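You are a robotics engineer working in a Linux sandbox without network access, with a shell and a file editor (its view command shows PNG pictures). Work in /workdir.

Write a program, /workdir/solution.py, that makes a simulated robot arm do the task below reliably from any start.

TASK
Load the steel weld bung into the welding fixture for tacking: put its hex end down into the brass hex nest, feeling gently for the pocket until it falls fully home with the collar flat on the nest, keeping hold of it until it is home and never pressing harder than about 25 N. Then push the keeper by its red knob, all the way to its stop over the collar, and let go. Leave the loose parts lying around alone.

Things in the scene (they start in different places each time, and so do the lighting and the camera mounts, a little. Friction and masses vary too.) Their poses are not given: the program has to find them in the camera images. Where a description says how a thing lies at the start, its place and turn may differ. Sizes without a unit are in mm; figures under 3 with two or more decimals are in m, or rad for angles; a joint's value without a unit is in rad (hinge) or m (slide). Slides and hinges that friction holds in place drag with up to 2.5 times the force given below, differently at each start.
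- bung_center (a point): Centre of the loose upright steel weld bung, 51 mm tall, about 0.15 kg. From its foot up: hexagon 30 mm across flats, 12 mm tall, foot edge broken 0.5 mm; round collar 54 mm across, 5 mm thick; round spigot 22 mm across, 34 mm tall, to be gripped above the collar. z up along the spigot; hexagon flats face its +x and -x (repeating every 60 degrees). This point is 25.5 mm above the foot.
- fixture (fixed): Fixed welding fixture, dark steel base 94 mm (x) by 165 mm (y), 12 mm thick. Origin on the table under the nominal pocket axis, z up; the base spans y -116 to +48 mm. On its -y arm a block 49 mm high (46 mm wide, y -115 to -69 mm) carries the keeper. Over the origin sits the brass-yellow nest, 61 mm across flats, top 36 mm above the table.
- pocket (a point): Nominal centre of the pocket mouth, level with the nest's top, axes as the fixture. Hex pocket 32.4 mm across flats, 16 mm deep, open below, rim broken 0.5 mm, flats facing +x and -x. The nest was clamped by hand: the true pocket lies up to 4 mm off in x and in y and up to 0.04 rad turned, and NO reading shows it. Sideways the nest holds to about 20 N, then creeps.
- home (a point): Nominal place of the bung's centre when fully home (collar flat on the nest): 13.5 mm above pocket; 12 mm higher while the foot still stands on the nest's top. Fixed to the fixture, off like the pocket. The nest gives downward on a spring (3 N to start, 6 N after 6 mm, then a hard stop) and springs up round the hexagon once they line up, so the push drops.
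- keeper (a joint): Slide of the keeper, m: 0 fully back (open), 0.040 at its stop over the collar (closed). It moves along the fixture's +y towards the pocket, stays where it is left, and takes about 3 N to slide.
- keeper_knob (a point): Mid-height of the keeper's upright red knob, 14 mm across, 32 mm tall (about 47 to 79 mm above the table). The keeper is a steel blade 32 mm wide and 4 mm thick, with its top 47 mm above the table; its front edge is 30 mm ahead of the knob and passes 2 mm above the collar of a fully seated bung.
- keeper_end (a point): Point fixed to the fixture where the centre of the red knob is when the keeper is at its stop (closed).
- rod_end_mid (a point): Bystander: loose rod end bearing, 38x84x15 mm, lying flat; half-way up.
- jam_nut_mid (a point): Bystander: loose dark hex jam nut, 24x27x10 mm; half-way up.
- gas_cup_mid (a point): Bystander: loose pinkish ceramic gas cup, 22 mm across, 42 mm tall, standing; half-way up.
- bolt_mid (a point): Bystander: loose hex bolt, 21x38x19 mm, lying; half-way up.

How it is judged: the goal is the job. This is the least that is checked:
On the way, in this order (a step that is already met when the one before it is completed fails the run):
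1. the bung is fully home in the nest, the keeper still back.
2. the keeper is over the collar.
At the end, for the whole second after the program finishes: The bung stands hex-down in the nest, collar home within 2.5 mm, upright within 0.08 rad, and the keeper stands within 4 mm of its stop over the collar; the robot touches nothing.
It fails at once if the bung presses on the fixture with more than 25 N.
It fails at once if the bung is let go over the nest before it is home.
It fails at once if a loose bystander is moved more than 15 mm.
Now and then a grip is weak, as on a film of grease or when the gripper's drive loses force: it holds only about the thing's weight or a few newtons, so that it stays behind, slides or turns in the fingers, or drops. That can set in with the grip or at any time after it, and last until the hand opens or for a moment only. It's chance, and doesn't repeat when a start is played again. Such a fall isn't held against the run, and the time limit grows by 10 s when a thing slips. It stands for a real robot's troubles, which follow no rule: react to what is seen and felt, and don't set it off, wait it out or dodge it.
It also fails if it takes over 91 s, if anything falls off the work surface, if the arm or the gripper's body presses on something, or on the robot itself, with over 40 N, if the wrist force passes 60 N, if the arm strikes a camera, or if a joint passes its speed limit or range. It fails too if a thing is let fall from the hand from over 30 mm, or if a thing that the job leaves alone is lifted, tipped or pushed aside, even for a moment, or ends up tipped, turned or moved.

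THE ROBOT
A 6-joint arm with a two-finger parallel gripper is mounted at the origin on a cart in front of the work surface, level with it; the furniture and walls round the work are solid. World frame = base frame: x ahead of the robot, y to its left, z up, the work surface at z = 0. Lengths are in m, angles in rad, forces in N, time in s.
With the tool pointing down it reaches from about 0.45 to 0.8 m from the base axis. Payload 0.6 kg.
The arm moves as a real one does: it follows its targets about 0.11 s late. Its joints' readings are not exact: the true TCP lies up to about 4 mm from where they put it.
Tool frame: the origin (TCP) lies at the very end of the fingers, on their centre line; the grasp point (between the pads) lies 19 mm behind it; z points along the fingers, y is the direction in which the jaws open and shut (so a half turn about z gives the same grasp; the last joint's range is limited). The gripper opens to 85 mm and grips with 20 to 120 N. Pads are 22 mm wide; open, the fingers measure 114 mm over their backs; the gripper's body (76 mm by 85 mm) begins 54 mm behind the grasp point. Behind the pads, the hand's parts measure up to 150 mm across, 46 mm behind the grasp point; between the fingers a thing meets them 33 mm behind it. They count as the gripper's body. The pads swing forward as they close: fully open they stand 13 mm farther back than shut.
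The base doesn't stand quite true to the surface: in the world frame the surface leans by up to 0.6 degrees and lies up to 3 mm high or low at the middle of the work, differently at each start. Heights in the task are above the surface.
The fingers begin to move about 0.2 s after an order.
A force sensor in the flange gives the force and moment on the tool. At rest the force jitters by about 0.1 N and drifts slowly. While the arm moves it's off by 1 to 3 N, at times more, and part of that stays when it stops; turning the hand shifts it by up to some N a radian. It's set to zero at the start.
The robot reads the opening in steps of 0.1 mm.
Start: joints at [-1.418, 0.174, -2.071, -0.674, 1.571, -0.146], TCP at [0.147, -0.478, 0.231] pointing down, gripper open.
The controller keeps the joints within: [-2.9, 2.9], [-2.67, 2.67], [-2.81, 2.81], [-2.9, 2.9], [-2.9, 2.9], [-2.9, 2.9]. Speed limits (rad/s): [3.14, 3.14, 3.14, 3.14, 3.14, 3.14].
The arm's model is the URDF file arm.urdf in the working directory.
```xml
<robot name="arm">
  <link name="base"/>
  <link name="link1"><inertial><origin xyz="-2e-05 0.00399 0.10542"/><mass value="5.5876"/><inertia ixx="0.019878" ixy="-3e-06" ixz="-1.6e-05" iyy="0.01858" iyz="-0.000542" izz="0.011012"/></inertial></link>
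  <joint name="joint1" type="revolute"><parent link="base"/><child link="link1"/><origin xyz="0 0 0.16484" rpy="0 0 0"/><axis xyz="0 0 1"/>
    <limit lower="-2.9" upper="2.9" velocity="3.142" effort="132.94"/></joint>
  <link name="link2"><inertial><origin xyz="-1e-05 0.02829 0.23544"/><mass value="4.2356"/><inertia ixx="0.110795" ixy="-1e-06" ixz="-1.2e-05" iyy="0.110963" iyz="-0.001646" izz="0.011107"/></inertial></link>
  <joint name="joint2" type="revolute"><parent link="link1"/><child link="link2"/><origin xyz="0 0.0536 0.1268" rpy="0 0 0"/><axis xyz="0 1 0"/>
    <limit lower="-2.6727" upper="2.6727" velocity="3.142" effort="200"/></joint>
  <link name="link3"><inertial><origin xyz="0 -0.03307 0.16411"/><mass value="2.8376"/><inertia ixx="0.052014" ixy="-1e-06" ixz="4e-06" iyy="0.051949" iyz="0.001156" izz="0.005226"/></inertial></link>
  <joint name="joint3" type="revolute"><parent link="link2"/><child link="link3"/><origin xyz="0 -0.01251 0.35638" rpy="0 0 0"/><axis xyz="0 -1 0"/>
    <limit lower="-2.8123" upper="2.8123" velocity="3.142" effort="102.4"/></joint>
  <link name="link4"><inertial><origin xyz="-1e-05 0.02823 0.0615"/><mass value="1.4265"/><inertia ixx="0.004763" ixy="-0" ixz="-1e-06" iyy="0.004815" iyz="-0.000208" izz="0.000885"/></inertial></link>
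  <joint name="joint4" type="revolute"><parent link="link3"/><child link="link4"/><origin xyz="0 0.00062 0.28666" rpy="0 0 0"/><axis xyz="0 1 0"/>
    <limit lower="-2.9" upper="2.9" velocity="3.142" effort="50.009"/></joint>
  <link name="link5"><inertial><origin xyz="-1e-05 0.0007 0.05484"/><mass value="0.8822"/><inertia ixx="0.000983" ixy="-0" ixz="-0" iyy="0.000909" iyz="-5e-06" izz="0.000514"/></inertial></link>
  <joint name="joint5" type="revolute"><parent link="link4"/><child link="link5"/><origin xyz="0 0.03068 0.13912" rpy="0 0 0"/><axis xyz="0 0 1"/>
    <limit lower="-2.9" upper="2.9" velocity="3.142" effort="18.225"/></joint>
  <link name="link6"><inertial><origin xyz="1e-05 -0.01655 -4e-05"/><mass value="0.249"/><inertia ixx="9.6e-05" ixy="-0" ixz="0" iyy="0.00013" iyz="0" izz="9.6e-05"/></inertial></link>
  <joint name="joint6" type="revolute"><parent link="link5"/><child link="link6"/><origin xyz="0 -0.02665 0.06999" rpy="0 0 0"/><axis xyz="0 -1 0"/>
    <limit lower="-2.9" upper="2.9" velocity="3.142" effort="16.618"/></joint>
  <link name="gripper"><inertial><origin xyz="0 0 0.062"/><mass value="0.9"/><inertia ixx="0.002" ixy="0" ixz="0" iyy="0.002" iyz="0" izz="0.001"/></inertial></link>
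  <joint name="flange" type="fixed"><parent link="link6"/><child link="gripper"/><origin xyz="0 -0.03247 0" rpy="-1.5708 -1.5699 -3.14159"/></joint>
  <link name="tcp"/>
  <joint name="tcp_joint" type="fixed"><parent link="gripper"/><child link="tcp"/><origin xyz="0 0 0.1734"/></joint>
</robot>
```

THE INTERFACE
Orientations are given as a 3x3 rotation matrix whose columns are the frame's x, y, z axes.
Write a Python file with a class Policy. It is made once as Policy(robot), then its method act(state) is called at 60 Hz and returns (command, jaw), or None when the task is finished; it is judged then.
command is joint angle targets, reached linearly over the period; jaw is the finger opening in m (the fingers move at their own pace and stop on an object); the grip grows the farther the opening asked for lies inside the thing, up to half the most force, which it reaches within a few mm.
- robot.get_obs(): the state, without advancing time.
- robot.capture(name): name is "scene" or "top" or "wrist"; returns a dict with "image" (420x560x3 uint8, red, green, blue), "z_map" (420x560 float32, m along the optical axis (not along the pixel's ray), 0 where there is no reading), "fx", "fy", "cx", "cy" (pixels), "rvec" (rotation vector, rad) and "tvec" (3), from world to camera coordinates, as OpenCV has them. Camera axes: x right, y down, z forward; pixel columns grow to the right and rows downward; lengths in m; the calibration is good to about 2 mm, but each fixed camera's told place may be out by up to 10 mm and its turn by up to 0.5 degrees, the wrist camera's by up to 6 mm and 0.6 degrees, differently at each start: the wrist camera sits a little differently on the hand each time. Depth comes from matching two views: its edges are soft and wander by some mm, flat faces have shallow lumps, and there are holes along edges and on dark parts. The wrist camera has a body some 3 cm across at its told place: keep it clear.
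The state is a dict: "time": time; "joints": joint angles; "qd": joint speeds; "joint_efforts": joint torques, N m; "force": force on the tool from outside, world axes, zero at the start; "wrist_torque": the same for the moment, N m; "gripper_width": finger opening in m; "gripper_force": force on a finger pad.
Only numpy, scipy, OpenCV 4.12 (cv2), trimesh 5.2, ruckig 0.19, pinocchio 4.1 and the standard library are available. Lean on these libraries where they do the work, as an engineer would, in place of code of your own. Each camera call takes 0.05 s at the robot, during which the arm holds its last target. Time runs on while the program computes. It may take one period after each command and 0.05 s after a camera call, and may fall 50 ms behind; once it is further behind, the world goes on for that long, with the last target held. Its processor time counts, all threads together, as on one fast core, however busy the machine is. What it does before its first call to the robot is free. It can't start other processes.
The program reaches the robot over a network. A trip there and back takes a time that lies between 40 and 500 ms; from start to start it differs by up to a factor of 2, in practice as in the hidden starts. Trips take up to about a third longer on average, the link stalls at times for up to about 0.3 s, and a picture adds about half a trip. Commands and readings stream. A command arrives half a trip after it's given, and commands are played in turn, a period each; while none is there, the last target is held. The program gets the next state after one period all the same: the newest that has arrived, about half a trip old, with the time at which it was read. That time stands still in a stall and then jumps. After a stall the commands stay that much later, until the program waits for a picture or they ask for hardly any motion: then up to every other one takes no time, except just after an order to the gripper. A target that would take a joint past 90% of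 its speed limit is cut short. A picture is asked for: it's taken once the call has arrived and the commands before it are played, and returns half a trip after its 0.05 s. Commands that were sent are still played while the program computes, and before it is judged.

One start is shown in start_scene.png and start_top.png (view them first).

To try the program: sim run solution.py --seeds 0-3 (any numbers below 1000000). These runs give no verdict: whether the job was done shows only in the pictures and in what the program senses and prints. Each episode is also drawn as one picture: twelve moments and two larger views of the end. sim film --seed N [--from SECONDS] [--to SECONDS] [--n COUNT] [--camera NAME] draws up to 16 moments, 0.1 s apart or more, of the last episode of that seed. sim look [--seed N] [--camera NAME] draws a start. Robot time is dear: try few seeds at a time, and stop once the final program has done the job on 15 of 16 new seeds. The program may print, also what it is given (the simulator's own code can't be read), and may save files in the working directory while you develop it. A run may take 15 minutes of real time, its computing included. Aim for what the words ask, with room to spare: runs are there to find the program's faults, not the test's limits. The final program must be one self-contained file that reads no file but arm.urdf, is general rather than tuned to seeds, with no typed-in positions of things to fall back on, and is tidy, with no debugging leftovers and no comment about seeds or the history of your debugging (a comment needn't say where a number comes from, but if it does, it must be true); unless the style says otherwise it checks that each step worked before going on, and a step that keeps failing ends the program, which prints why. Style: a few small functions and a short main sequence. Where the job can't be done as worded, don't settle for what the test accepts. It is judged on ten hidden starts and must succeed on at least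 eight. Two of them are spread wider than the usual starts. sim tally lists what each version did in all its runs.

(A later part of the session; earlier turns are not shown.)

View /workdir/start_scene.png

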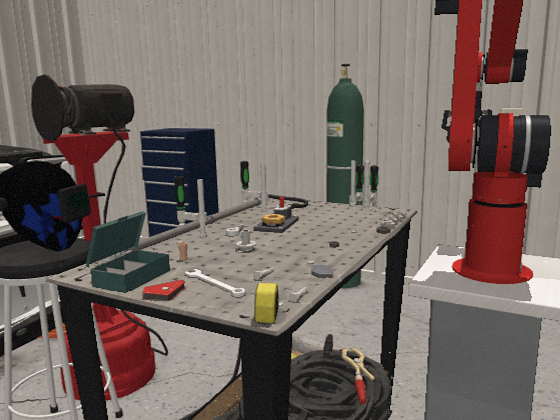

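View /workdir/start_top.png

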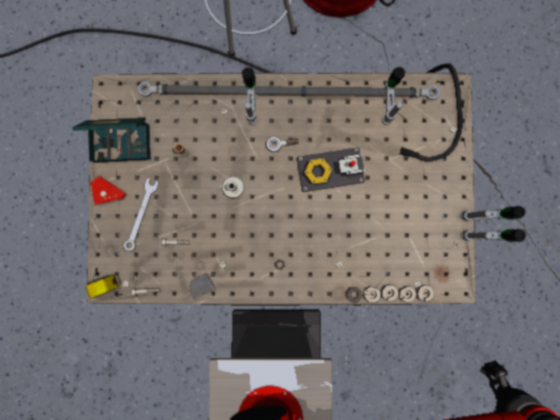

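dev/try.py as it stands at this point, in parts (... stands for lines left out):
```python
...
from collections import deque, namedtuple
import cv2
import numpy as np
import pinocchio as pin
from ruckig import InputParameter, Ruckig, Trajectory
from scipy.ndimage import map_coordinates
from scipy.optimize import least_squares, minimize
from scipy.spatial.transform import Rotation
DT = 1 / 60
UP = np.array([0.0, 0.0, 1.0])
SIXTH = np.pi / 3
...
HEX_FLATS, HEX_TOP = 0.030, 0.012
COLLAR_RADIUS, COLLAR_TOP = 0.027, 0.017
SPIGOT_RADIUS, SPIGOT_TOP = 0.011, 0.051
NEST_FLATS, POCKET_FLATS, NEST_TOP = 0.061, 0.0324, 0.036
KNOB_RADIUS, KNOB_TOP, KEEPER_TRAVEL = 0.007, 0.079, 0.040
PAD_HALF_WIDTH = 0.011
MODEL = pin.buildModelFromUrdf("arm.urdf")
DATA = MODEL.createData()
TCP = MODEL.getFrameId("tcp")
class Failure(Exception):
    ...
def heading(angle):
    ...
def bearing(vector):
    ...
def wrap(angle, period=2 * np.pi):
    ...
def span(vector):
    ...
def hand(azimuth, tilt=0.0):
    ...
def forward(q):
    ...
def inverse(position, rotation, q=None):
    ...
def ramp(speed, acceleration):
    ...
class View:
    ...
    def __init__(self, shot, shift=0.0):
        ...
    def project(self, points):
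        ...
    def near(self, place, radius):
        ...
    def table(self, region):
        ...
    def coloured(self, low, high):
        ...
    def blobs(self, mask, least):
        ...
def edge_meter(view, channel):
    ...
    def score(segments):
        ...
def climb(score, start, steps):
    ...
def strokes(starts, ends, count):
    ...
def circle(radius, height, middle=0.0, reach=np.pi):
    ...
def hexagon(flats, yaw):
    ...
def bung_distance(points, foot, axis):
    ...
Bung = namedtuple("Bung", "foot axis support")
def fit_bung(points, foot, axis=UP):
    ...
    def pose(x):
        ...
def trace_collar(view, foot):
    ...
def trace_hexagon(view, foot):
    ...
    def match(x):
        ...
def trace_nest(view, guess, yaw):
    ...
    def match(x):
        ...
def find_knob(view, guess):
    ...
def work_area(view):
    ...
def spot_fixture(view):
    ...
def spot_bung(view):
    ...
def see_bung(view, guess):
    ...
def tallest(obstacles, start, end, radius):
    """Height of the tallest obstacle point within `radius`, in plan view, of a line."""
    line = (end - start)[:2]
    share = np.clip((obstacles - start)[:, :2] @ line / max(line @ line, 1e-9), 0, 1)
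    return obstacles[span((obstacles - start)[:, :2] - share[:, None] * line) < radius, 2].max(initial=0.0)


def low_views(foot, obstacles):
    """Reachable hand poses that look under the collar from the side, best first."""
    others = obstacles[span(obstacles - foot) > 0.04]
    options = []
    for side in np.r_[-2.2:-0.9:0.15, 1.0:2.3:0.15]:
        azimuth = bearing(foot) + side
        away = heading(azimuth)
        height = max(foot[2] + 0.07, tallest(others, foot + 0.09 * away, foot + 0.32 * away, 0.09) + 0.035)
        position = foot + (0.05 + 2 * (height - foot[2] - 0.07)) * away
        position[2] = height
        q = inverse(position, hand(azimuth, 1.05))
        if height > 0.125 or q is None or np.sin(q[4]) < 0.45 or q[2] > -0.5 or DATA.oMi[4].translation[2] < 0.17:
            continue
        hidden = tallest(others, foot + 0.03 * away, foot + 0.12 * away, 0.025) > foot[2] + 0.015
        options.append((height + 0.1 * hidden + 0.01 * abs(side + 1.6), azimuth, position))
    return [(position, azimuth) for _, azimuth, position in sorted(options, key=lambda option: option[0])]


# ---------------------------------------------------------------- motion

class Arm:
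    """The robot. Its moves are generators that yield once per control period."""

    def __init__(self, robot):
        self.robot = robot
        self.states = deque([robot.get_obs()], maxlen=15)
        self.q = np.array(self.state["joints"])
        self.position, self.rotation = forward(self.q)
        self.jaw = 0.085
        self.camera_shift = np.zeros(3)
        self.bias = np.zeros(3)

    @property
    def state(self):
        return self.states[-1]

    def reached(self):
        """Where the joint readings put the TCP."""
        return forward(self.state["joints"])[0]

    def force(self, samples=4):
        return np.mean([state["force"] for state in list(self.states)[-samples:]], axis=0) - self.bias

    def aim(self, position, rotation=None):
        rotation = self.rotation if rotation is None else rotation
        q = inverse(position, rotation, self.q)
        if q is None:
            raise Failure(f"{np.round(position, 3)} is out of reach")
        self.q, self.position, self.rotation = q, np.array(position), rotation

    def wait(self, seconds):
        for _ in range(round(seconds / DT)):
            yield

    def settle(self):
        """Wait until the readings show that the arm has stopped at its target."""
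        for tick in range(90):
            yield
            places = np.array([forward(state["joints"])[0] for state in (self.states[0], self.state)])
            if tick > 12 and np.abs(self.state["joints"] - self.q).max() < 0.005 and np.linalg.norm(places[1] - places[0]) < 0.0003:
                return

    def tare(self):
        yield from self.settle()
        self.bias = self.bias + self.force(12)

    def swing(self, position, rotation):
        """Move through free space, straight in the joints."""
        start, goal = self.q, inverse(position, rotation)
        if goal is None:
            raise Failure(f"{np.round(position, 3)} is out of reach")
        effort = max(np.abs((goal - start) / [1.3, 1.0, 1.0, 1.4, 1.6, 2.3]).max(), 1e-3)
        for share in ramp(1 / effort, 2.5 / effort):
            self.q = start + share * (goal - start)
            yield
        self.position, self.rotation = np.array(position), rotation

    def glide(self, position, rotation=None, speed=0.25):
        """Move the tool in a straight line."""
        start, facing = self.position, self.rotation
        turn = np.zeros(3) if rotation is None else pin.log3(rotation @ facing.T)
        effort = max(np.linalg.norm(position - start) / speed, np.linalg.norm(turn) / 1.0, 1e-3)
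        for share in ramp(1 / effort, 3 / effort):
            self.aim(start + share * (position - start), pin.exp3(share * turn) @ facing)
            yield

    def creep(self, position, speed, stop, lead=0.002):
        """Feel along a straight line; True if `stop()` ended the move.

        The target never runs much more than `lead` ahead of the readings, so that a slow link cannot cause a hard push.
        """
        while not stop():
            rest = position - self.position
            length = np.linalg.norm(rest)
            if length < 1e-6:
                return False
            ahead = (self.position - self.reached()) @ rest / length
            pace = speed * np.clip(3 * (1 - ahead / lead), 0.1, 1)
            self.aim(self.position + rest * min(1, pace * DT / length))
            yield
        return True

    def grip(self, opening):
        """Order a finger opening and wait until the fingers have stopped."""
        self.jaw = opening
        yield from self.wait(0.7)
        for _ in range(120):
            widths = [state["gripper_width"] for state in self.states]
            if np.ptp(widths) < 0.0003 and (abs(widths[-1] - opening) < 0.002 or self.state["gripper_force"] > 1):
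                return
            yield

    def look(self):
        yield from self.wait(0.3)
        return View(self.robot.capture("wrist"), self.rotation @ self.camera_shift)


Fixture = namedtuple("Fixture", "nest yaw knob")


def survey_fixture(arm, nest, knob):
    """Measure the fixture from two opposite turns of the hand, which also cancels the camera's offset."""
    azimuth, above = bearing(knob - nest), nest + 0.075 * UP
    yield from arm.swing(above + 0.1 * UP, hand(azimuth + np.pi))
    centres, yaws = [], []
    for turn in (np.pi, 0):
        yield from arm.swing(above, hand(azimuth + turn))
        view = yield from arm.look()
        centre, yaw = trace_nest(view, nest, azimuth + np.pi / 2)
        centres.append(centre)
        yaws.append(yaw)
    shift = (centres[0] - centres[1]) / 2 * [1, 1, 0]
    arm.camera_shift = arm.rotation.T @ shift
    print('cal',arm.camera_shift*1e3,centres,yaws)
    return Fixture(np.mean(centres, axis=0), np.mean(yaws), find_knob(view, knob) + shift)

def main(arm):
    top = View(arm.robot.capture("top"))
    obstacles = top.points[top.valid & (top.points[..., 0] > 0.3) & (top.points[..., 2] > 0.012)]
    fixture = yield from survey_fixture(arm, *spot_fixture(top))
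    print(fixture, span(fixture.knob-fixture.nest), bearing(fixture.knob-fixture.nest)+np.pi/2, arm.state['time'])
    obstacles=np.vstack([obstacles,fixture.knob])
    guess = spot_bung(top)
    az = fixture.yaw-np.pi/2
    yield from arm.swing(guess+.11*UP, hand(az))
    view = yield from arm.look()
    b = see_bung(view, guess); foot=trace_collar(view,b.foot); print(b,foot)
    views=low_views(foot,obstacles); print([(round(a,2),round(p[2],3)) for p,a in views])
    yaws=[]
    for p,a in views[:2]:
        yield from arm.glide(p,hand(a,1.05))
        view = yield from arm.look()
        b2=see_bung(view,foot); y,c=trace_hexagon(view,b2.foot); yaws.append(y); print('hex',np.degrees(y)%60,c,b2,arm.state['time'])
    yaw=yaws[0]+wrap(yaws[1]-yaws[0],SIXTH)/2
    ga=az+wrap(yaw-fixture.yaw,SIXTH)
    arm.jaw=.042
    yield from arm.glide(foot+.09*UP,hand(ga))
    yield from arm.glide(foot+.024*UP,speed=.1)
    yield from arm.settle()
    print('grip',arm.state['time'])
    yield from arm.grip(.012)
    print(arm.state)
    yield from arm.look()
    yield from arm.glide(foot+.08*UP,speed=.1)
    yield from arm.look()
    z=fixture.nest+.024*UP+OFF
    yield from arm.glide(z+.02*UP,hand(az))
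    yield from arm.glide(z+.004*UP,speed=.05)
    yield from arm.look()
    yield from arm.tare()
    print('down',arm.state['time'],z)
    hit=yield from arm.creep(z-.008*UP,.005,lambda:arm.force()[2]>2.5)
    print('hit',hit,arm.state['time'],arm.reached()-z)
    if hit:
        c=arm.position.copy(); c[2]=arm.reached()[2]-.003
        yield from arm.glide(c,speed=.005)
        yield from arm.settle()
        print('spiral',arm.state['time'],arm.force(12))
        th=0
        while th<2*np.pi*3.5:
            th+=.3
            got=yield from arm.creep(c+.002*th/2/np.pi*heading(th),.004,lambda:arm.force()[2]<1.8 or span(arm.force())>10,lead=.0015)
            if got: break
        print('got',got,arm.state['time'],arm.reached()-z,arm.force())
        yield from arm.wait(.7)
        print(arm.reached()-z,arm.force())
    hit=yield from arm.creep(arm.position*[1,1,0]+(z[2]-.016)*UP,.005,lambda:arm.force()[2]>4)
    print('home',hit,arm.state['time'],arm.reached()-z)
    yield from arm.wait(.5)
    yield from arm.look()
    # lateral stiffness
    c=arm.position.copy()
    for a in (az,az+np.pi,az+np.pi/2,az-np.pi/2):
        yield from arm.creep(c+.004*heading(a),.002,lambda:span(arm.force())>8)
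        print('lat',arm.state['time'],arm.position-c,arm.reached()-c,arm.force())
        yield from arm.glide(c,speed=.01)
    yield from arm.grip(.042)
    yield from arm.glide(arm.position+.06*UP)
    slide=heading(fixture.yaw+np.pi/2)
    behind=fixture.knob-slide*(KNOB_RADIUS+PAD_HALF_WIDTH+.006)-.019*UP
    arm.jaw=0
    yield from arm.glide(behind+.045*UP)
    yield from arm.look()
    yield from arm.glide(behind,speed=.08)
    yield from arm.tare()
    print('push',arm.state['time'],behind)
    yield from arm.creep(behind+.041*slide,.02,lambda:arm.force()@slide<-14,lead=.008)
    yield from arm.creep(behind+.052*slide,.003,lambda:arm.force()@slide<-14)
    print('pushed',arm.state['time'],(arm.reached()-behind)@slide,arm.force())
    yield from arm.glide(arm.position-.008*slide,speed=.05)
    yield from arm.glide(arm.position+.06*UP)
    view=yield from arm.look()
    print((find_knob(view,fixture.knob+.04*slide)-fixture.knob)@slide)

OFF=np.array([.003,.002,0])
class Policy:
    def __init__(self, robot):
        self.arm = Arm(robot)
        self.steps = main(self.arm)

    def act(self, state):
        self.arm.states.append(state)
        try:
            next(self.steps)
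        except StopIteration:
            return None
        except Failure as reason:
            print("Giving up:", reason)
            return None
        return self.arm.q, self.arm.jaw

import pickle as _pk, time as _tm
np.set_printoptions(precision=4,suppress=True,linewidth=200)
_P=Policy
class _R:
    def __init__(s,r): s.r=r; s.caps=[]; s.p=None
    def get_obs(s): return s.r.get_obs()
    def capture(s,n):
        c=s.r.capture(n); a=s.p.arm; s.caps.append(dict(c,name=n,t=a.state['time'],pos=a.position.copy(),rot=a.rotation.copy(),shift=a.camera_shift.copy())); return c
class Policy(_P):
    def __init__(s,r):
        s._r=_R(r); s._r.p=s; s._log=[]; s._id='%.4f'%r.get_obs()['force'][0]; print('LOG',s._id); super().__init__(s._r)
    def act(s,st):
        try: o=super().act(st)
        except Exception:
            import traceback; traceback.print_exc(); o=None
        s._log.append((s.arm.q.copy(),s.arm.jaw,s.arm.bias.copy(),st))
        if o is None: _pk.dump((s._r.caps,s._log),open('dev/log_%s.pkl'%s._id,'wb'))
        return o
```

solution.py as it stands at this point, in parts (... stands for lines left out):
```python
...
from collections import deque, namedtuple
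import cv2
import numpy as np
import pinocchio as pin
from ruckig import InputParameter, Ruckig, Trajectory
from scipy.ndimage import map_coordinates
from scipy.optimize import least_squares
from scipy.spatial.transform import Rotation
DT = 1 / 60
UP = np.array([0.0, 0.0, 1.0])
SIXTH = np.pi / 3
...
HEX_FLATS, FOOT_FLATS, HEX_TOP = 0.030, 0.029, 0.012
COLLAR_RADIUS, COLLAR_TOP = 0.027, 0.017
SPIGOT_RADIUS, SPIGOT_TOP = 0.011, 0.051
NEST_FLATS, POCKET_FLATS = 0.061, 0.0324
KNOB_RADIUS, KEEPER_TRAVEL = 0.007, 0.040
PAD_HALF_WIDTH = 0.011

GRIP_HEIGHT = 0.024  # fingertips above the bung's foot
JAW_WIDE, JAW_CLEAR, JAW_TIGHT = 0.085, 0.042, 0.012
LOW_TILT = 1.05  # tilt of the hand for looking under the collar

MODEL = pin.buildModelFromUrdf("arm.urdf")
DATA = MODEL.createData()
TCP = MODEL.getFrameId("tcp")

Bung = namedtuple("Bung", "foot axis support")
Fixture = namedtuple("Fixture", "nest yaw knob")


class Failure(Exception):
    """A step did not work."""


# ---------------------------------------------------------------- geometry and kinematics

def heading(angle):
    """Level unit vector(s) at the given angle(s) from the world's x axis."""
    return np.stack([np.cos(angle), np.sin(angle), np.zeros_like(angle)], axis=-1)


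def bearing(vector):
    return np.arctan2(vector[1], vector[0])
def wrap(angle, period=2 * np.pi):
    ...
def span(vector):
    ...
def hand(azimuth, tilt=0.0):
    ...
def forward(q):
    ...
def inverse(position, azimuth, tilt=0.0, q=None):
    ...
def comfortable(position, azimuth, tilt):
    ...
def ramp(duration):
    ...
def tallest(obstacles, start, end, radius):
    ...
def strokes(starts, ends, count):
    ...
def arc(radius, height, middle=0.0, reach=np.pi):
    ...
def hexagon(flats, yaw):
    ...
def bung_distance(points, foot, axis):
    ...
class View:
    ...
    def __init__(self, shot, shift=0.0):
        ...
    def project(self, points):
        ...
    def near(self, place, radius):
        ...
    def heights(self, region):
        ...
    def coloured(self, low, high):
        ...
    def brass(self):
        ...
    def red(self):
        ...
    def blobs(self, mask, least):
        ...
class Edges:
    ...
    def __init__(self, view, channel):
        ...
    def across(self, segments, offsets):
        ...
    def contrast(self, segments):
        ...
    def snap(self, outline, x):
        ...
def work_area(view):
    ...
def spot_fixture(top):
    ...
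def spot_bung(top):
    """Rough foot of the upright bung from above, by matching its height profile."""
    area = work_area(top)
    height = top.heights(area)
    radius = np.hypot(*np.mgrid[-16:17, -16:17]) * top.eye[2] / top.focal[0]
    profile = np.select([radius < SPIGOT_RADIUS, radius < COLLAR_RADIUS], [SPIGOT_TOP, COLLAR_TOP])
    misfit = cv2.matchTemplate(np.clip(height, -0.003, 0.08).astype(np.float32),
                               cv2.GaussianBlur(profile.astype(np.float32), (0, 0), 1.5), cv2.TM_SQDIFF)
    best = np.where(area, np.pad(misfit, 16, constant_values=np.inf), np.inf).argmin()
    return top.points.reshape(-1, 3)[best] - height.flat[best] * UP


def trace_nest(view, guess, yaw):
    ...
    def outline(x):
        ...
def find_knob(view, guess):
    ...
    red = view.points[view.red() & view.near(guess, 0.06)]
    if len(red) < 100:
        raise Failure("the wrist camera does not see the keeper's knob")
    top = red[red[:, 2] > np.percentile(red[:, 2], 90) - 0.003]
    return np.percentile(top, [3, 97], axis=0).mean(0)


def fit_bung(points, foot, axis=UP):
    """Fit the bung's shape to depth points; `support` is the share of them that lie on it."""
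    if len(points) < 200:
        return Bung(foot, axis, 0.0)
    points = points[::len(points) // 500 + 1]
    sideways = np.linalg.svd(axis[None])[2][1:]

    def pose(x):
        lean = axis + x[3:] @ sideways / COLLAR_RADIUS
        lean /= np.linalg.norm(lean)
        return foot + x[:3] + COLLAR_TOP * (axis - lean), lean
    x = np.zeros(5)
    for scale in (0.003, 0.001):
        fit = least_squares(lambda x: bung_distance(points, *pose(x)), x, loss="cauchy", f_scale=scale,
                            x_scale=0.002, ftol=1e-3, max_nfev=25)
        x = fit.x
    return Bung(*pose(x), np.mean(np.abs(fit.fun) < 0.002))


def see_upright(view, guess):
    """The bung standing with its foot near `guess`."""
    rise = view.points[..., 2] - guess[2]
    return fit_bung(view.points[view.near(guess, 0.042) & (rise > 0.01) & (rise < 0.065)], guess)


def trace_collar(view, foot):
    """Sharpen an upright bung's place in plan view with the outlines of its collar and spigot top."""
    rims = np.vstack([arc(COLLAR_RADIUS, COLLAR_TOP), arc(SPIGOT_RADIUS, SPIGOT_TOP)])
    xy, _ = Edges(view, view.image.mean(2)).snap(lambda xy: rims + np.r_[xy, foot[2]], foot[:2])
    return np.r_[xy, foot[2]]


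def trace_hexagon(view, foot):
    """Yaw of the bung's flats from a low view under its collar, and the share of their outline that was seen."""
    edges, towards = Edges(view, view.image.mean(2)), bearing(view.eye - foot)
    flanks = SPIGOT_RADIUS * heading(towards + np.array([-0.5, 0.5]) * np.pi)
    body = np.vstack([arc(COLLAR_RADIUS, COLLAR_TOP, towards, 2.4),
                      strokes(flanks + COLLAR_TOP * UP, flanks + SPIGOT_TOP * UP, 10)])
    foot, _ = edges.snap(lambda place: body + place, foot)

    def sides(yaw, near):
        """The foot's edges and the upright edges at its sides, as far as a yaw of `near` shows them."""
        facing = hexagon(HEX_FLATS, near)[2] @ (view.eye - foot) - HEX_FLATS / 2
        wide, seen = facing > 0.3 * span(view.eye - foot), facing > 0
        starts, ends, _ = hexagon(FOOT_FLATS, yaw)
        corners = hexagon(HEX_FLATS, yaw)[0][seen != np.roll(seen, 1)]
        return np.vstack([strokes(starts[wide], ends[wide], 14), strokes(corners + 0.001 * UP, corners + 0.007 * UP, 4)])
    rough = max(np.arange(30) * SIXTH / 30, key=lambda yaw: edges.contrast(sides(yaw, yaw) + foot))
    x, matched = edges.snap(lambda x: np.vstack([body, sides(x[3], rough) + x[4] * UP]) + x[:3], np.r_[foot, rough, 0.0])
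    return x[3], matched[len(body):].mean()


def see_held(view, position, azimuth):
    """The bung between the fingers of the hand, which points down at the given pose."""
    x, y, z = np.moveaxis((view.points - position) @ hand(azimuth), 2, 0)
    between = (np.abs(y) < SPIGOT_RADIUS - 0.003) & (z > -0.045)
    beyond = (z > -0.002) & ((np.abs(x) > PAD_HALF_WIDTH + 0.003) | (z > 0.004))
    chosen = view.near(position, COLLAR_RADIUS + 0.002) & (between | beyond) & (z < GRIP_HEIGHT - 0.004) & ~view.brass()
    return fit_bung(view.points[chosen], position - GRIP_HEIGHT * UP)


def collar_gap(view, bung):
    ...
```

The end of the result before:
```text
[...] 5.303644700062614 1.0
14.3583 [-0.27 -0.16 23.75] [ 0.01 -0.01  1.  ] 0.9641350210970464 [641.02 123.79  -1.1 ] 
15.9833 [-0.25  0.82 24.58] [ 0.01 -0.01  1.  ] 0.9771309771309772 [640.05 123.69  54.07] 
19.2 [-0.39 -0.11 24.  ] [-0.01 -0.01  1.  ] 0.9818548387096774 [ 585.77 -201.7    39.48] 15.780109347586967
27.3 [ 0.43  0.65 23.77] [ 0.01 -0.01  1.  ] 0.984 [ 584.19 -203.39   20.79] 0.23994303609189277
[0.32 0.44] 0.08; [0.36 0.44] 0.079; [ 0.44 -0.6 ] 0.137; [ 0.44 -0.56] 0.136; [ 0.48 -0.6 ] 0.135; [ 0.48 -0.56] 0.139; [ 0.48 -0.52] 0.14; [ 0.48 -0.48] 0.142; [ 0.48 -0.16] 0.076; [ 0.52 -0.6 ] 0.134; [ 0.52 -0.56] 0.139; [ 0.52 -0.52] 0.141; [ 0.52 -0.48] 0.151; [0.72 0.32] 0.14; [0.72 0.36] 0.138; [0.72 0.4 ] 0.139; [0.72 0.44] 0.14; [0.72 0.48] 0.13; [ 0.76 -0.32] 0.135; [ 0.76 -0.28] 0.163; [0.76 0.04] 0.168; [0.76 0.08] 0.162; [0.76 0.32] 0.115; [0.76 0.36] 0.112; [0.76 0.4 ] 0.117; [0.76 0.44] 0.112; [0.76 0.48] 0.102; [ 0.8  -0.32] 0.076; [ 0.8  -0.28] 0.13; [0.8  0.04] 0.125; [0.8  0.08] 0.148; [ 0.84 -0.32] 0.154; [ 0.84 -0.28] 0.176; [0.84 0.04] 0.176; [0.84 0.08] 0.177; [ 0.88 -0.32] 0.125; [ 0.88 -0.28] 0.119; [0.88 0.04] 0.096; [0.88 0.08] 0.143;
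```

```bash
cd /workdir; python - <<'E'
s=open('solution.py').read()
a=s.index('def fit_bung'); b=s.index('def trace_collar')
s=s[:a]+'''def fit_bung(points, foot, axis=UP):
    """Fit the bung's shape to depth points; `support`, 0 to 1, tells how well they lie on it."""
    if len(points) < 200:
        return Bung(foot, axis, 0.0)
    points = points[::len(points) // 400 + 1]
    sideways = np.linalg.svd(axis[None])[2][1:]

    def pose(x):
        tilted = axis + x[3:] @ sideways / COLLAR_RADIUS
        tilted /= np.linalg.norm(tilted)
        return foot + x[:3] + COLLAR_TOP * (axis - tilted), tilted
    x = np.zeros(5)
    for scale in (0.003, 0.001):
        fit = least_squares(lambda x: bung_distance(points, *pose(x)), x, loss="cauchy", f_scale=scale,
                            x_scale=0.002, ftol=1e-3, max_nfev=25)
        x = fit.x
    return Bung(*pose(x), np.exp(-(fit.fun / 0.002) ** 2).mean())


def best(fits):
    return max(fits, key=lambda bung: bung.support)


def lean(bung):
    return np.arccos(np.clip(bung.axis[2], -1, 1))


def loose_points(view, place, fixture):
    """Depth points round `place` that belong neither to the table nor to the fixture."""
    height = view.heights(view.near(place, 0.2))
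    x, y = ((view.points - fixture.nest) @ heading(fixture.yaw + turn) for turn in (0, np.pi / 2))
    base = (np.abs(x) < 0.054) & (y > -0.123) & (y < 0.055) & (height < 0.017)
    block = (np.abs(x) < 0.030) & (y > -0.123) & (y < -0.047) & (height < 0.054)
    nest = (np.hypot(x, y) < 0.039) & (height < 0.038) & ((span(place - fixture.nest) < 0.03) | view.brass())
    reach = view.near(place, 0.045) & (height > 0.005) & (view.points[..., 2] < view.eye[2] - 0.02) & (height < 0.1)
    return view.points[reach & ~base & ~block & ~nest & ~view.red()]


def see_upright(points):
    """The bung among `points`, looked for under their highest ones."""
    if len(points) < 200:
        return Bung(None, UP, 0.0)
    top = points[points[:, 2] > np.percentile(points[:, 2], 98) - 0.004]
    return fit_bung(points, np.median(top, axis=0) - SPIGOT_TOP * UP)


def see_fallen(points):
    """The bung among `points`, however it lies."""
    axes = [np.sin(angle) * heading(way) + np.cos(angle) * UP for angle in (0.7, 2.0) for way in np.arange(8) * np.pi / 4]
    return best(fit_bung(points, points.mean(0) - 0.008 * UP - 0.022 * axis, axis) for axis in axes)


'''+s[b:]
s=s.replace("    return fit_bung(view.points[chosen], position - GRIP_HEIGHT * UP)","    return best(fit_bung(view.points[chosen], position - depth * UP) for depth in COLLAR_TOP + np.arange(4) * 0.007)")
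s=s.replace("(z < GRIP_HEIGHT - 0.004) & ~view.brass()","(z < GRIP_HEIGHT + 0.006) & ~view.brass()")
s=s.replace("""    best = np.where(area, np.pad(misfit, 16, constant_values=np.inf), np.inf).argmin()
    return top.points.reshape(-1, 3)[best] - height.flat[best] * UP
""","""    pixel = np.where(area, np.pad(misfit, 16, constant_values=np.inf), np.inf).argmin()
    return top.points.reshape(-1, 3)[pixel] - height.flat[pixel] * UP


def spot_change(before, after):
    \"\"\"Rough place of the largest thing that has newly come to lie on the table, or None.\"\"\"
    risen = cv2.blur(np.where(work_area(before) & after.valid, after.points[..., 2] - before.points[..., 2], 0), (5, 5))
    return next(iter(after.blobs((risen > 0.008) & work_area(after) & (after.points[..., 2] < 0.1), 60)), None)
""")
s=s.replace('''    """A step did not work."""
''','''    """A step did not work."""


class Mishap(Exception):
    """This try at loading the bung went wrong in a way that a fresh grip can put right."""
''')
s=s.replace('Fixture = namedtuple("Fixture", "nest yaw knob")','Fixture = namedtuple("Fixture", "nest yaw knob")\nScene = namedtuple("Scene", "top fixture obstacles")')
s+='''
def low_views(foot, obstacles):
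    """Hand places and azimuths that look under the collar from the side, best first and well apart."""
    options = []
    for side in np.r_[-2.2:-0.6:0.15, 0.7:2.3:0.15]:
        away = heading(bearing(foot) + side)
        rise = max(0.07, tallest(obstacles, foot + 0.11 * away, foot + 0.32 * away, 0.095) + 0.035 - foot[2])
        position = foot + (0.05 + 2 * (rise - 0.07)) * away + rise * UP
        if rise < 0.125 and comfortable(position, bearing(away), LOW_TILT):
            hidden = tallest(obstacles, foot + 0.06 * away, foot + 0.13 * away, 0.025) > foot[2] + 0.015
            options.append((rise + 0.1 * hidden + 0.01 * abs(side + 1.6), position, bearing(away)))
    views = []
    for _, position, azimuth in sorted(options, key=lambda option: option[0]):
        if all(abs(wrap(azimuth - other)) > 0.25 for _, other in views):
            views.append((position, azimuth))
    if not views:
        raise Failure("there is no room to look under the bung's collar")
    return views


def search_pattern():
    """Offsets (place, turn) to try on the nest: a small spiral, a turn each way, then a wide spiral."""
    angles = np.arange(0.3, 21, 0.3)
    spiral = [(0.002 * angle / (2 * np.pi) * heading(angle), 0.0) for angle in angles]
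    return spiral[:26] + [(np.zeros(3), turn) for turn in (0.0, 0.35, -0.35, 0.0)] + spiral[26:]


# ---------------------------------------------------------------- motion

class Arm:
    """The robot. Its moves are generators that yield once per control period."""

    def __init__(self, robot):
        self.robot = robot
        self.states = deque([robot.get_obs()], maxlen=15)
        self.q = np.array(self.state["joints"])
        self.position, rotation = forward(self.q)
        self.azimuth, self.tilt = bearing(rotation[:, 0]), 0.0
        self.parking = (self.position, self.azimuth)
        self.jaw = JAW_WIDE
        self.camera_shift = np.zeros(3)
        self.force_bias = np.zeros(3)

    @property
    def state(self):
        return self.states[-1]

    def reached(self):
        """Where the joint readings put the TCP."""
        return forward(self.state["joints"])[0]

    def force(self, samples=4):
        return np.mean([state["force"] for state in list(self.states)[-samples:]], axis=0) - self.force_bias

    def holding(self):
        return self.jaw == JAW_TIGHT and self.state["gripper_width"] > JAW_TIGHT + 0.004

    def aim(self, position, azimuth, tilt):
        q = inverse(position, azimuth, tilt, self.q)
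        if q is None:
            raise Failure(f"the arm cannot reach {np.round(position, 3)}")
        self.q, self.position, self.azimuth, self.tilt = q, position, azimuth, tilt

    def wait(self, seconds):
        for _ in range(round(seconds / DT)):
            yield

    def settle(self):
        """Wait until the readings show that the arm has stopped at its target."""
        for tick in range(90):
            yield
            moved = np.linalg.norm(self.reached() - forward(self.states[0]["joints"])[0])
            if tick > 12 and moved < 0.0004 and np.abs(self.state["joints"] - self.q).max() < 0.008:
                return

    def tare(self):
        yield from self.settle()
        self.force_bias = self.force_bias + self.force(10)

    def swing(self, position, azimuth):
        """Move through free space, straight in the joints, to a pose pointing down."""
        start, goal = self.q, inverse(position, azimuth)
        if goal is None:
            raise Failure(f"the arm cannot reach {np.round(position, 3)}")
        for share in ramp(np.abs((goal - start) / JOINT_SPEEDS).max()):
            self.q = start + share * (goal - start)
            yield
        self.position, self.azimuth, self.tilt = position, azimuth, 0.0

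    def glide(self, position, azimuth=None, tilt=None, speed=0.25):
        """Move the tool in a straight line, turning the way that keeps the last joint in range."""
        start = np.r_[self.position, bearing(self.position) + wrap(self.azimuth - bearing(self.position)), self.tilt]
        azimuth, tilt = self.azimuth if azimuth is None else azimuth, self.tilt if tilt is None else tilt
        change = np.r_[position, bearing(position) + wrap(azimuth - bearing(position)), tilt] - start

        def pose(share):
            x = start + share * change
            return x[:3], x[3], x[4]
        path = [self.q]
        for share in np.linspace(0.1, 1, 10):
            path.append(inverse(*pose(share), path[-1]))
            if path[-1] is None:
                raise Failure(f"the arm cannot move straight to {np.round(position, 3)}")
        turning = 10 * np.abs(np.diff(path, axis=0) / JOINT_SPEEDS).max()
        for share in ramp(max(np.linalg.norm(change[:3]) / speed, turning)):
            self.aim(*pose(share))
            yield

    def creep(self, position, speed, stop, azimuth=None, give=0.0):
        """Feel slowly along a line, pausing while the readings stall; True if `stop()` ended the move.

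        With `give` (m/s per N) the hand yields to sideways forces on its way.
        """
        shift, turn = position - self.position, 0.0 if azimuth is None else wrap(azimuth - self.azimuth)
        ticks = int(max(np.linalg.norm(shift), abs(turn) * 0.02) / speed / DT) + 1
        for _ in range(ticks):
            while self.states[-5]["time"] == self.state["time"]:
                yield
            if stop():
                return True
            side = self.force() * [1, 1, 0]
            relief = give * DT * side * np.clip(span(side) - 1.0, 0, 6.0) / max(span(side), 1.0)
            self.aim(self.position + shift / ticks + relief, self.azimuth + turn / ticks, self.tilt)
            yield
        return False

    def grip(self, opening):
        """Order a finger opening and wait until the fingers have stopped, there or on a thing."""
        before, self.jaw = self.state["gripper_width"], opening
        for _ in range(150):
            yield
            widths = [state["gripper_width"] for state in self.states]
            started = abs(widths[-1] - before) > 0.003 or abs(widths[-1] - opening) < 0.003
            if started and np.ptp(widths) < 0.0003 and self.states[0]["time"] < self.state["time"] - 0.15:
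                return

    def look(self):
        yield from self.wait(0.3)
        view = View(self.robot.capture("wrist"), hand(self.azimuth, self.tilt) @ self.camera_shift)
        yield
        return view


# ---------------------------------------------------------------- steps of the job

def survey(arm):
    """Measure the fixture from two opposite turns of the hand, which also reveals the wrist camera's offset."""
    top = View(arm.robot.capture("top"))
    nest, knob = spot_fixture(top)
    azimuth = bearing(nest) + np.sign(wrap(bearing(knob - nest) - bearing(nest))) * np.pi / 2
    yield from arm.swing(nest + SWING_HEIGHT * UP, azimuth + np.pi)
    centres, yaws = [], []
    for turn in (np.pi, 0.0):
        yield from arm.swing(nest + 0.08 * UP, azimuth + turn)
        view = yield from arm.look()
        centre, yaw = trace_nest(view, nest, bearing(knob - nest) + np.pi / 2)
        centres.append(centre)
        yaws.append(yaw)
    shift = (centres[0] - centres[1]) / 2 * [1, 1, 0]
    if span(shift) > 0.015 or abs(yaws[0] - yaws[1]) > 0.06:
        raise Failure("the two views of the nest disagree")
    arm.camera_shift = shift @ hand(azimuth)
    fixture = Fixture(np.mean(centres, axis=0), np.mean(yaws), find_knob(view, knob) + shift)
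    standing = top.valid & (top.points[..., 0] > 0.3) & (top.heights(work_area(top)) > 0.012)
    obstacles = top.points[standing & ~top.near(spot_bung(top), 0.035)] + (fixture.nest - nest)
    return Scene(top, fixture, np.vstack([obstacles, fixture.knob]))


def inspect(arm, scene, place):
    """Look at the bung from above `place`; None if it is not there."""
    above = np.r_[place[:2], scene.fixture.nest[2] + 0.09]
    yield from arm.glide(above, bearing(place) - np.pi / 2, 0.0, speed=0.35)
    view = yield from arm.look()
    points = loose_points(view, place, scene.fixture)
    bung = see_upright(points)
    if bung.support > 0.7 and lean(bung) < UPRIGHT:
        return bung._replace(foot=trace_collar(view, bung.foot))
    if bung.support > 0:
        bung = best([bung, see_fallen(points)])
    return bung if bung.support > 0.65 else None


def locate(arm, scene, place):
    """Find the bung near `place`, or else wherever the top camera shows that it has fallen."""
    bung = yield from inspect(arm, scene, place)
    if bung is None:
        yield from arm.swing(np.r_[arm.position[:2], scene.fixture.nest[2] + SWING_HEIGHT], arm.azimuth)
        here = (arm.position, arm.azimuth)
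        yield from arm.swing(*arm.parking)
        yield from arm.wait(0.3)
        place = spot_change(scene.top, View(arm.robot.capture("top")))
        yield from arm.swing(*here)
        bung = yield from inspect(arm, scene, spot_bung(scene.top) if place is None else place)
    if bung is None:
        raise Failure("the bung cannot be found")
    return bung


def is_home(bung, fixture):
    offset = bung.foot + HEX_TOP * UP - fixture.nest
    return span(offset) < 0.005 and offset[2] < 0.002 and lean(bung) < UPRIGHT


def read_hexagon(arm, scene, bung):
    """Yaw of the standing bung's flats, from another side if a view is unclear."""
    above, readings = arm.position, []
    for position, azimuth in low_views(bung.foot, scene.obstacles)[:3]:
        if abs(wrap(azimuth - arm.azimuth)) > 0.05:
            yield from arm.glide(above, azimuth, 0.0)
        yield from arm.glide(position, azimuth, LOW_TILT)
        view = yield from arm.look()
        rise = view.points[..., 2] - bung.foot[2]
        side_on = see_upright(view.points[view.near(bung.foot, 0.035) & (rise > 0.009) & (rise < 0.062)])
        if side_on.support > 0.5:
            readings.append(trace_hexagon(view, side_on.foot))
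        yield from arm.glide(above, azimuth, 0.0)
        if readings and readings[-1][1] > 0.8:
            break
    yaw, seen = max(readings, key=lambda reading: reading[1], default=(0.0, 0.0))
    if seen < 0.4:
        raise Failure("the bung's hexagon cannot be made out")
    return yaw


def check_hold(arm):
    """Look at the bung in the hand; returns the view and the bung."""
    view = yield from arm.look()
    bung = see_held(view, arm.position, arm.azimuth)
    if not arm.holding() or bung.support < 0.5:
        raise Mishap("the bung is no longer in the fingers")
    if lean(bung) > UPRIGHT or arm.position[2] - bung.foot[2] > SPIGOT_TOP - 0.01:
        raise Mishap("the bung has slipped in the fingers")
    return view, bung


def carrying_height(scene, start, end):
    """TCP height at which the bung clears everything on the way, even if it slides to the fingertips."""
    return max(tallest(scene.obstacles, start, end, 0.045), scene.fixture.nest[2]) + SPIGOT_TOP


def pick(arm, scene, bung, azimuth):
    """Grip the spigot, lift the bung and make sure that it has come along without sliding."""
    grasp = bung.foot + GRIP_HEIGHT * UP
    arm.jaw = JAW_CLEAR
    yield from arm.glide(bung.foot + (SPIGOT_TOP + 0.015) * UP, azimuth)
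    yield from arm.glide(grasp, speed=0.08)
    yield from arm.settle()
    yield from arm.grip(JAW_TIGHT)
    yield from arm.glide(np.r_[grasp[:2], max(carrying_height(scene, grasp, scene.fixture.nest), grasp[2] + 0.015)], speed=0.1)
    _, held = yield from check_hold(arm)
    if abs(arm.position[2] - held.foot[2] - GRIP_HEIGHT) > 0.003:
        raise Mishap("the bung slid down as it was lifted")


def put_down(arm, place, azimuth, tilt=0.0):
    """Lower the held bung onto the table, with the TCP coming to rest near `place`, and let go."""
    yield from arm.glide(np.r_[place[:2], arm.position[2]], azimuth, tilt)
    yield from arm.glide(place + 0.008 * UP, speed=0.06)
    yield from arm.tare()
    yield from arm.creep(place - 0.01 * UP, 0.008, lambda: arm.force()[2] > 2.5)
    yield from arm.grip(JAW_CLEAR)


def withdraw(arm, scene):
    """Open the hand and rise clear of the bung and the fixture."""
    yield from arm.grip(JAW_CLEAR)
    yield from arm.glide(np.r_[arm.position[:2], scene.fixture.nest[2] + 0.09])
    arm.jaw = JAW_WIDE


def start_over(arm, scene, spot):
    """After a mishap: stand the bung on its free `spot` if it is still held, and clear off."""
    if arm.holding():
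        yield from arm.glide(np.r_[arm.position[:2], max(carrying_height(scene, arm.position, spot), arm.position[2])], speed=0.06)
    held = see_held((yield from arm.look()), arm.position, arm.azimuth)
    if arm.holding():
        hang = arm.position - held.foot if held.support > 0.5 else (SPIGOT_TOP - 0.008) * UP
        yield from put_down(arm, spot + hang, arm.azimuth)
    yield from withdraw(arm, scene)


def stand_up(arm, scene, bung, spot):
    """Take a tipped bung by its spigot and stand it on its free `spot`."""
    def fingertips(foot, axis, azimuth, tilt):
        pointing = hand(azimuth, tilt)[:, 2]
        return foot + 0.036 * axis + (0.005 - 0.007 * pointing @ axis) * pointing
    way, height = bearing(bung.axis), scene.fixture.nest[2] + 0.1
    for azimuth, sign, tilt in [(way + turn, sign, min(lean(bung), most)) for most in (0.9, 0.7, 0.5, 0.25, 0.0)
                                for turn, sign in ((0, 1), (np.pi, -1))]:
        grasp = fingertips(bung.foot, bung.axis, azimuth, sign * tilt)
        rest = sign * np.clip(tilt - lean(bung), -1.15 if sign > 0 else -0.8, 0)
        sides = [side + np.pi * (rest < 0) for _, side in low_views(spot, scene.obstacles)] if abs(rest) > 0.2 else [azimuth]
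        sides = [side for side in sides if comfortable(fingertips(spot, UP, side, rest), side, rest)]
        if sides and comfortable(grasp, azimuth, sign * tilt) and lean(bung) - tilt - abs(rest) < 0.4:
            break
    else:
        raise Failure("the bung lies where the arm cannot stand it up")
    back = -hand(azimuth, sign * tilt)[:, 2]
    arm.jaw = JAW_CLEAR
    yield from arm.glide(np.r_[(grasp + 0.05 * back)[:2], height], azimuth, 0.0)
    yield from arm.glide(grasp + 0.05 * back, azimuth, sign * tilt)
    yield from arm.glide(grasp + 0.012 * back, speed=0.08)
    yield from arm.tare()
    yield from arm.creep(grasp, 0.01, lambda: np.linalg.norm(arm.force()) > 4)
    yield from arm.grip(JAW_TIGHT)
    yield from arm.glide(arm.position + 0.015 * back, speed=0.04)
    yield from arm.glide(np.r_[arm.position[:2], height - 0.03], speed=0.12)
    if arm.holding():
        yield from arm.glide(np.r_[spot[:2], height - 0.03], tilt=0.0)
        yield from arm.glide(arm.position, sides[0])
        yield from put_down(arm, fingertips(spot, UP, sides[0], rest), sides[0], rest)
    yield from withdraw(arm, scene)


def search(arm, centre, azimuth, pattern):
    """Slide the foot over the sprung nest along what is left of `pattern` until the push drops."""
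    yield from arm.glide(np.r_[arm.position[:2], centre[2]], speed=0.006)
    yield from arm.settle()
    pressing = max(arm.force(10)[2], 4.0)

    def caught():
        return arm.force()[2] < pressing - 2.3 or span(arm.force()) > 8
    while pattern:
        offset, turn = pattern[0]
        if (yield from arm.creep(centre + offset, 0.004, caught, azimuth + turn)):
            yield from arm.glide(np.r_[arm.reached()[:2], centre[2]], speed=0.01)
            return
        pattern.pop(0)
    raise Mishap("the hexagon did not find the pocket")


def seat(arm, fixture, azimuth):
    """Carry the bung over the nest and feel it down until its collar is seen to lie flat on the nest."""
    yield from arm.glide(np.r_[fixture.nest[:2], arm.position[2]], azimuth)
    _, bung = yield from check_hold(arm)
    yield from arm.glide(arm.position + fixture.nest + 0.004 * UP - bung.foot, speed=0.05)
    yield from arm.tare()
    middle, hang, pattern, limit = arm.position, arm.position[2] - bung.foot[2], search_pattern(), 2.5
    for _ in range(8):
        lowest = np.r_[arm.position[:2], fixture.nest[2] - HEX_TOP - 0.003 + hang]
        yield from arm.creep(lowest, 0.005 if limit < 5 else 0.0015, lambda: arm.force()[2] > limit, give=0.0004)
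        view, bung = yield from check_hold(arm)
        gap, hang = collar_gap(view, bung), arm.position[2] - bung.foot[2]
        if gap < 0.0015:
            yield from arm.creep(np.r_[arm.position[:2], fixture.nest[2] - HEX_TOP - 0.0005 + hang], 0.004, lambda: False, give=0.0004)
            return
        if bung.foot[2] > fixture.nest[2] + 0.0015:
            yield from arm.tare()
        elif gap > HEX_TOP - 0.002:
            yield from search(arm, np.r_[middle[:2], fixture.nest[2] - 0.003 + hang], azimuth, pattern)
        limit = max(2.5, arm.force()[2] + 1.5)
        if limit > 12:
            break
    raise Mishap("the bung does not go fully home")


def load_bung(arm, scene):
    """Put the bung home in the nest and let go, starting afresh after a slip."""
    fixture, place, spot = scene.fixture, spot_bung(scene.top), None
    seating = bearing(fixture.nest) - np.pi / 2
    for _ in range(5):
        bung = yield from locate(arm, scene, place)
        place, spot = bung.foot, bung.foot if spot is None else spot
        if is_home(bung, fixture):
            return
        if lean(bung) > UPRIGHT:
            yield from stand_up(arm, scene, bung, spot)
            place = spot
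            continue
        yaw = yield from read_hexagon(arm, scene, bung)
        grasping = bearing(bung.foot) - np.pi / 2
        try:
            yield from pick(arm, scene, bung, grasping + wrap(seating + yaw - fixture.yaw - grasping, SIXTH))
            yield from seat(arm, fixture, seating)
            yield from arm.grip(JAW_CLEAR)
            return
        except Mishap as reason:
            print(f"Starting over: {reason}.")
            yield from start_over(arm, scene, spot)
            place = arm.position
    raise Failure("the bung could not be loaded in five tries")


def close_keeper(arm, fixture):
    """Push the knob with the shut fingers until it meets its stop, then see that the job is done."""
    slide, knob = heading(fixture.yaw + np.pi / 2), fixture.knob
    azimuth = min(bearing(slide), bearing(-slide), key=lambda side: abs(wrap(side - bearing(knob))))
    azimuth = bearing(-slide) if abs(wrap(bearing(-slide) - bearing(knob))) < 2.6 else azimuth
    clear = knob[2] + 0.02
    for _ in range(3):
        left = KEEPER_TRAVEL - (knob - fixture.knob) @ slide
        touch = knob - (KNOB_RADIUS + PAD_HALF_WIDTH) * slide - 0.019 * UP
        yield from arm.glide(np.r_[arm.position[:2], max(clear, arm.position[2])], speed=0.12)
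        arm.jaw = 0.0
        yield from arm.glide(np.r_[(touch - 0.008 * slide)[:2], clear], azimuth, 0.0)
        yield from arm.grip(0.0)
        yield from arm.glide(touch - 0.008 * slide, speed=0.08)
        yield from arm.tare()
        stopped = yield from arm.creep(touch + (left - 0.003) * slide, 0.02, lambda: -arm.force() @ slide > 13)
        stopped = stopped or (yield from arm.creep(touch + (left + 0.015) * slide, 0.006, lambda: -arm.force() @ slide > 13))
        yield from arm.glide(np.r_[(arm.reached() - 0.008 * slide)[:2], touch[2]], speed=0.04)
        yield from arm.glide(np.r_[arm.position[:2], clear], speed=0.12)
        arm.jaw = JAW_WIDE
        yield from arm.glide(fixture.nest + 0.08 * UP)
        yield from arm.grip(JAW_WIDE)
        view = yield from arm.look()
        knob = find_knob(view, knob)
        if stopped and (knob - fixture.knob) @ slide > KEEPER_TRAVEL - 0.004:
            return view
    raise Failure("the keeper does not reach its stop")


def confirm(view, fixture):
    points = view.points[view.near(fixture.nest, COLLAR_RADIUS) & (view.points[..., 2] > fixture.nest[2] + 0.002)]
    if not is_home(fit_bung(points, fixture.nest - HEX_TOP * UP), fixture):
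        raise Failure("the bung is not home under the keeper")


def job(arm):
    scene = yield from survey(arm)
    yield from load_bung(arm, scene)
    view = yield from close_keeper(arm, scene.fixture)
    confirm(view, scene.fixture)
    print("The bung is home and the keeper is closed.")


class Policy:
    def __init__(self, robot):
        self.arm = Arm(robot)
        self.steps = job(self.arm)

    def act(self, state):
        self.arm.states.append(state)
        try:
            next(self.steps)
        except StopIteration:
            return None
        except Failure as reason:
            print(f"Giving up: {reason}.")
            return None
        return self.arm.q, self.arm.jaw
'''
s=s.replace("LOW_TILT = 1.05  # tilt of the hand for looking under the collar\n","""LOW_TILT = 1.05  # tilt of the hand for looking under the collar
UPRIGHT = 0.07  # most lean that still counts as upright
SWING_HEIGHT = 0.19  # above the nest, for moves over the clamps
JOINT_SPEEDS = np.array([1.2, 1.0, 1.0, 1.4, 1.4, 2.0])
""")
open('solution.py','w').write(s)
E
cat > dev/trace.py <<'E'

def _fmt(x):
    if isinstance(x,View): return 'view'
    if isinstance(x,Scene): return _fmt(x.fixture)
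    if isinstance(x,Bung): return 'B(%s lean %.3f sup %.2f)'%(None if x.foot is None else (x.foot*1e3).round(1),lean(x),x.support)
    if isinstance(x,tuple): return '('+', '.join(_fmt(y) for y in x)+')'
    if isinstance(x,float): return '%.4f'%x
    return str(x)
import inspect as _unused
E
python - <<'E'
open('/workdir/dev/trace.py','w').write('''
def _fmt(x):
    if isinstance(x,View): return 'view'
    if isinstance(x,Scene): return _fmt(x.fixture)
    if isinstance(x,Bung): return 'B(%s lean %.3f sup %.2f)'%(None if x.foot is None else (x.foot*1e3).round(1),lean(x),x.support)
    if isinstance(x,tuple): return '('+', '.join(_fmt(y) for y in x)+')'
    if isinstance(x,float): return '%.4f'%x
    return str(x)
def _wg(n):
    f=globals()[n]
    def g(arm,*a,**k):
        r=yield from f(arm,*a,**k)
        ex=''
        if n=='check_hold': ex='hang %s F %s w %.1f gf %.0f'%(((arm.position-r[1].foot)*1e3).round(1),arm.force().round(1),arm.state['gripper_width']*1e3,arm.state['gripper_force'])
        if n=='survey': ex='cal %s'%(arm.camera_shift*1e3).round(1)
        print('%.1f'%arm.state['time'],n,_fmt(r),ex); return r
    globals()[n]=g
def _wf(n):
    f=globals()[n]
    def g(*a,**k):
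        r=f(*a,**k); print('   ',n,_fmt(r)); return r
    globals()[n]=g
for _n in 'survey inspect check_hold search seat start_over stand_up close_keeper'.split(): _wg(_n)
for _n in 'trace_hexagon collar_gap find_knob spot_change'.split(): _wf(_n)
''')
E
cat > dev/mk.sh <<'E'
cat solution.py $2 dev/trace.py dev/logwrap.py > dev/$1.py
E
sh dev/mk.sh try; sim run dev/try.py --seeds 5-8
```

```text
seed 5: stopped at 0.23 s: the program stopped with an error, or used up its computing time (0.23 s)
  peaks (forces smoothed over 0.04 s; joint_speed as a share of its limit): {'wrist_N': 0.05, 'joint_speed': 0.0}
  printed:
    Traceback (most recent call last):
      File "/workdir/dev/try.py", line 867, in act
        try: o=super().act(st)
               ~~~~~~~~~~~^^^^
      File "/workdir/dev/try.py", line 823, in act
        next(self.steps)
        ~~~~^^^^^^^^^^^^
      File "/workdir/dev/try.py", line 808, in job
        scene = yield from survey(arm)
                ^^^^^^^^^^^^^^^^^^^^^^
      File "/workdir/dev/try.py", line 841, in g
        r=yield from f(arm,*a,**k)
          ^^^^^^^^^^^^^^^^^^^^^^^^
      File "/workdir/dev/try.py", line 536, in survey
        top = View(arm.robot.capture("top"))
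                   ~~~~~~~~~~~~~~~~~^^^^^^^
      File "/workdir/dev/try.py", line 862, in capture
        c=s.r.capture(n); a=s.p.arm; s.caps.append(dict(c,name=n,t=a.state['time'],pos=a.position.copy(),rot=a.rotation.copy(),shift=a.camera_shift.copy())); return c
                                                                                                             ^^^^^^^^^^
    AttributeError: 'Arm' object has no attribute 'rotation'. Did you mean: 'position'?
    Traceback (most recent call last):
      File "/workdir/dev/try.py", line 870, in act
        s._log.append((s.arm.q.copy(),s.arm.jaw,s.arm.bias.copy(),st))
                                                ^^^^^^^^^^
    AttributeError: 'Arm' object has no attribute 'bias'
    LOG 916168
seed 6: stopped at 0.26 s: the program stopped with an error, or used up its computing time (0.26 s)
  peaks (forces smoothed over 0.04 s; joint_speed as a share of its limit): {'wrist_N': 0.05, 'joint_speed': 0.0}
  printed:
    Traceback (most recent call last):
      File "/workdir/dev/try.py", line 867, in act
        try: o=super().act(st)
               ~~~~~~~~~~~^^^^
      File "/workdir/dev/try.py", line 823, in act
        next(self.steps)
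        ~~~~^^^^^^^^^^^^
      File "/workdir/dev/try.py", line 808, in job
        scene = yield from survey(arm)
                ^^^^^^^^^^^^^^^^^^^^^^
      File "/workdir/dev/try.py", line 841, in g
        r=yield from f(arm,*a,**k)
          ^^^^^^^^^^^^^^^^^^^^^^^^
      File "/workdir/dev/try.py", line 536, in survey
        top = View(arm.robot.capture("top"))
                   ~~~~~~~~~~~~~~~~~^^^^^^^
      File "/workdir/dev/try.py", line 862, in capture
        c=s.r.capture(n); a=s.p.arm; s.caps.append(dict(c,name=n,t=a.state['time'],pos=a.position.copy(),rot=a.rotation.copy(),shift=a.camera_shift.copy())); return c
                                                                                                             ^^^^^^^^^^
    AttributeError: 'Arm' object has no attribute 'rotation'. Did you mean: 'position'?
    Traceback (most recent call last):
      File "/workdir/dev/try.py", line 870, in act
        s._log.append((s.arm.q.copy(),s.arm.jaw,s.arm.bias.copy(),st))
                                                ^^^^^^^^^^
    AttributeError: 'Arm' object has no attribute 'bias'
    LOG 915729
seed 7: stopped at 0.21 s: the program stopped with an error, or used up its computing time (0.21 s)
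  peaks (forces smoothed over 0.04 s; joint_speed as a share of its limit): {'wrist_N': 0.05, 'joint_speed': 0.0}
  printed:
    Traceback (most recent call last):
      File "/workdir/dev/try.py", line 867, in act
        try: o=super().act(st)
               ~~~~~~~~~~~^^^^
      File "/workdir/dev/try.py", line 823, in act
        next(self.steps)
        ~~~~^^^^^^^^^^^^
      File "/workdir/dev/try.py", line 808, in job
        scene = yield from survey(arm)
                ^^^^^^^^^^^^^^^^^^^^^^
      File "/workdir/dev/try.py", line 841, in g
        r=yield from f(arm,*a,**k)
          ^^^^^^^^^^^^^^^^^^^^^^^^
      File "/workdir/dev/try.py", line 536, in survey
        top = View(arm.robot.capture("top"))
                   ~~~~~~~~~~~~~~~~~^^^^^^^
      File "/workdir/dev/try.py", line 862, in capture
        c=s.r.capture(n); a=s.p.arm; s.caps.append(dict(c,name=n,t=a.state['time'],pos=a.position.copy(),rot=a.rotation.copy(),shift=a.camera_shift.copy())); return c
                                                                                                             ^^^^^^^^^^
    AttributeError: 'Arm' object has no attribute 'rotation'. Did you mean: 'position'?
    Traceback (most recent call last):
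      File "/workdir/dev/try.py", line 870, in act
        s._log.append((s.arm.q.copy(),s.arm.jaw,s.arm.bias.copy(),st))
                                                ^^^^^^^^^^
    AttributeError: 'Arm' object has no attribute 'bias'
    LOG 915674
seed 8: stopped at 0.31 s: the program stopped with an error, or used up its computing time (0.31 s)
  peaks (forces smoothed over 0.04 s; joint_speed as a share of its limit): {'wrist_N': 0.04, 'joint_speed': 0.0}
  printed:
    Traceback (most recent call last):
      File "/workdir/dev/try.py", line 867, in act
        try: o=super().act(st)
               ~~~~~~~~~~~^^^^
      File "/workdir/dev/try.py", line 823, in act
        next(self.steps)
        ~~~~^^^^^^^^^^^^
      File "/workdir/dev/try.py", line 808, in job
        scene = yield from survey(arm)
                ^^^^^^^^^^^^^^^^^^^^^^
      File "/workdir/dev/try.py", line 841, in g
        r=yield from f(arm,*a,**k)
          ^^^^^^^^^^^^^^^^^^^^^^^^
      File "/workdir/dev/try.py", line 536, in survey
        top = View(arm.robot.capture("top"))
                   ~~~~~~~~~~~~~~~~~^^^^^^^
      File "/workdir/dev/try.py", line 862, in capture
        c=s.r.capture(n); a=s.p.arm; s.caps.append(dict(c,name=n,t=a.state['time'],pos=a.position.copy(),rot=a.rotation.copy(),shift=a.camera_shift.copy())); return c
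                                                                                                             ^^^^^^^^^^
    AttributeError: 'Arm' object has no attribute 'rotation'. Did you mean: 'position'?
    Traceback (most recent call last):
      File "/workdir/dev/try.py", line 870, in act
        s._log.append((s.arm.q.copy(),s.arm.jaw,s.arm.bias.copy(),st))
                                                ^^^^^^^^^^
    AttributeError: 'Arm' object has no attribute 'bias'
    LOG 915691
4 run
```

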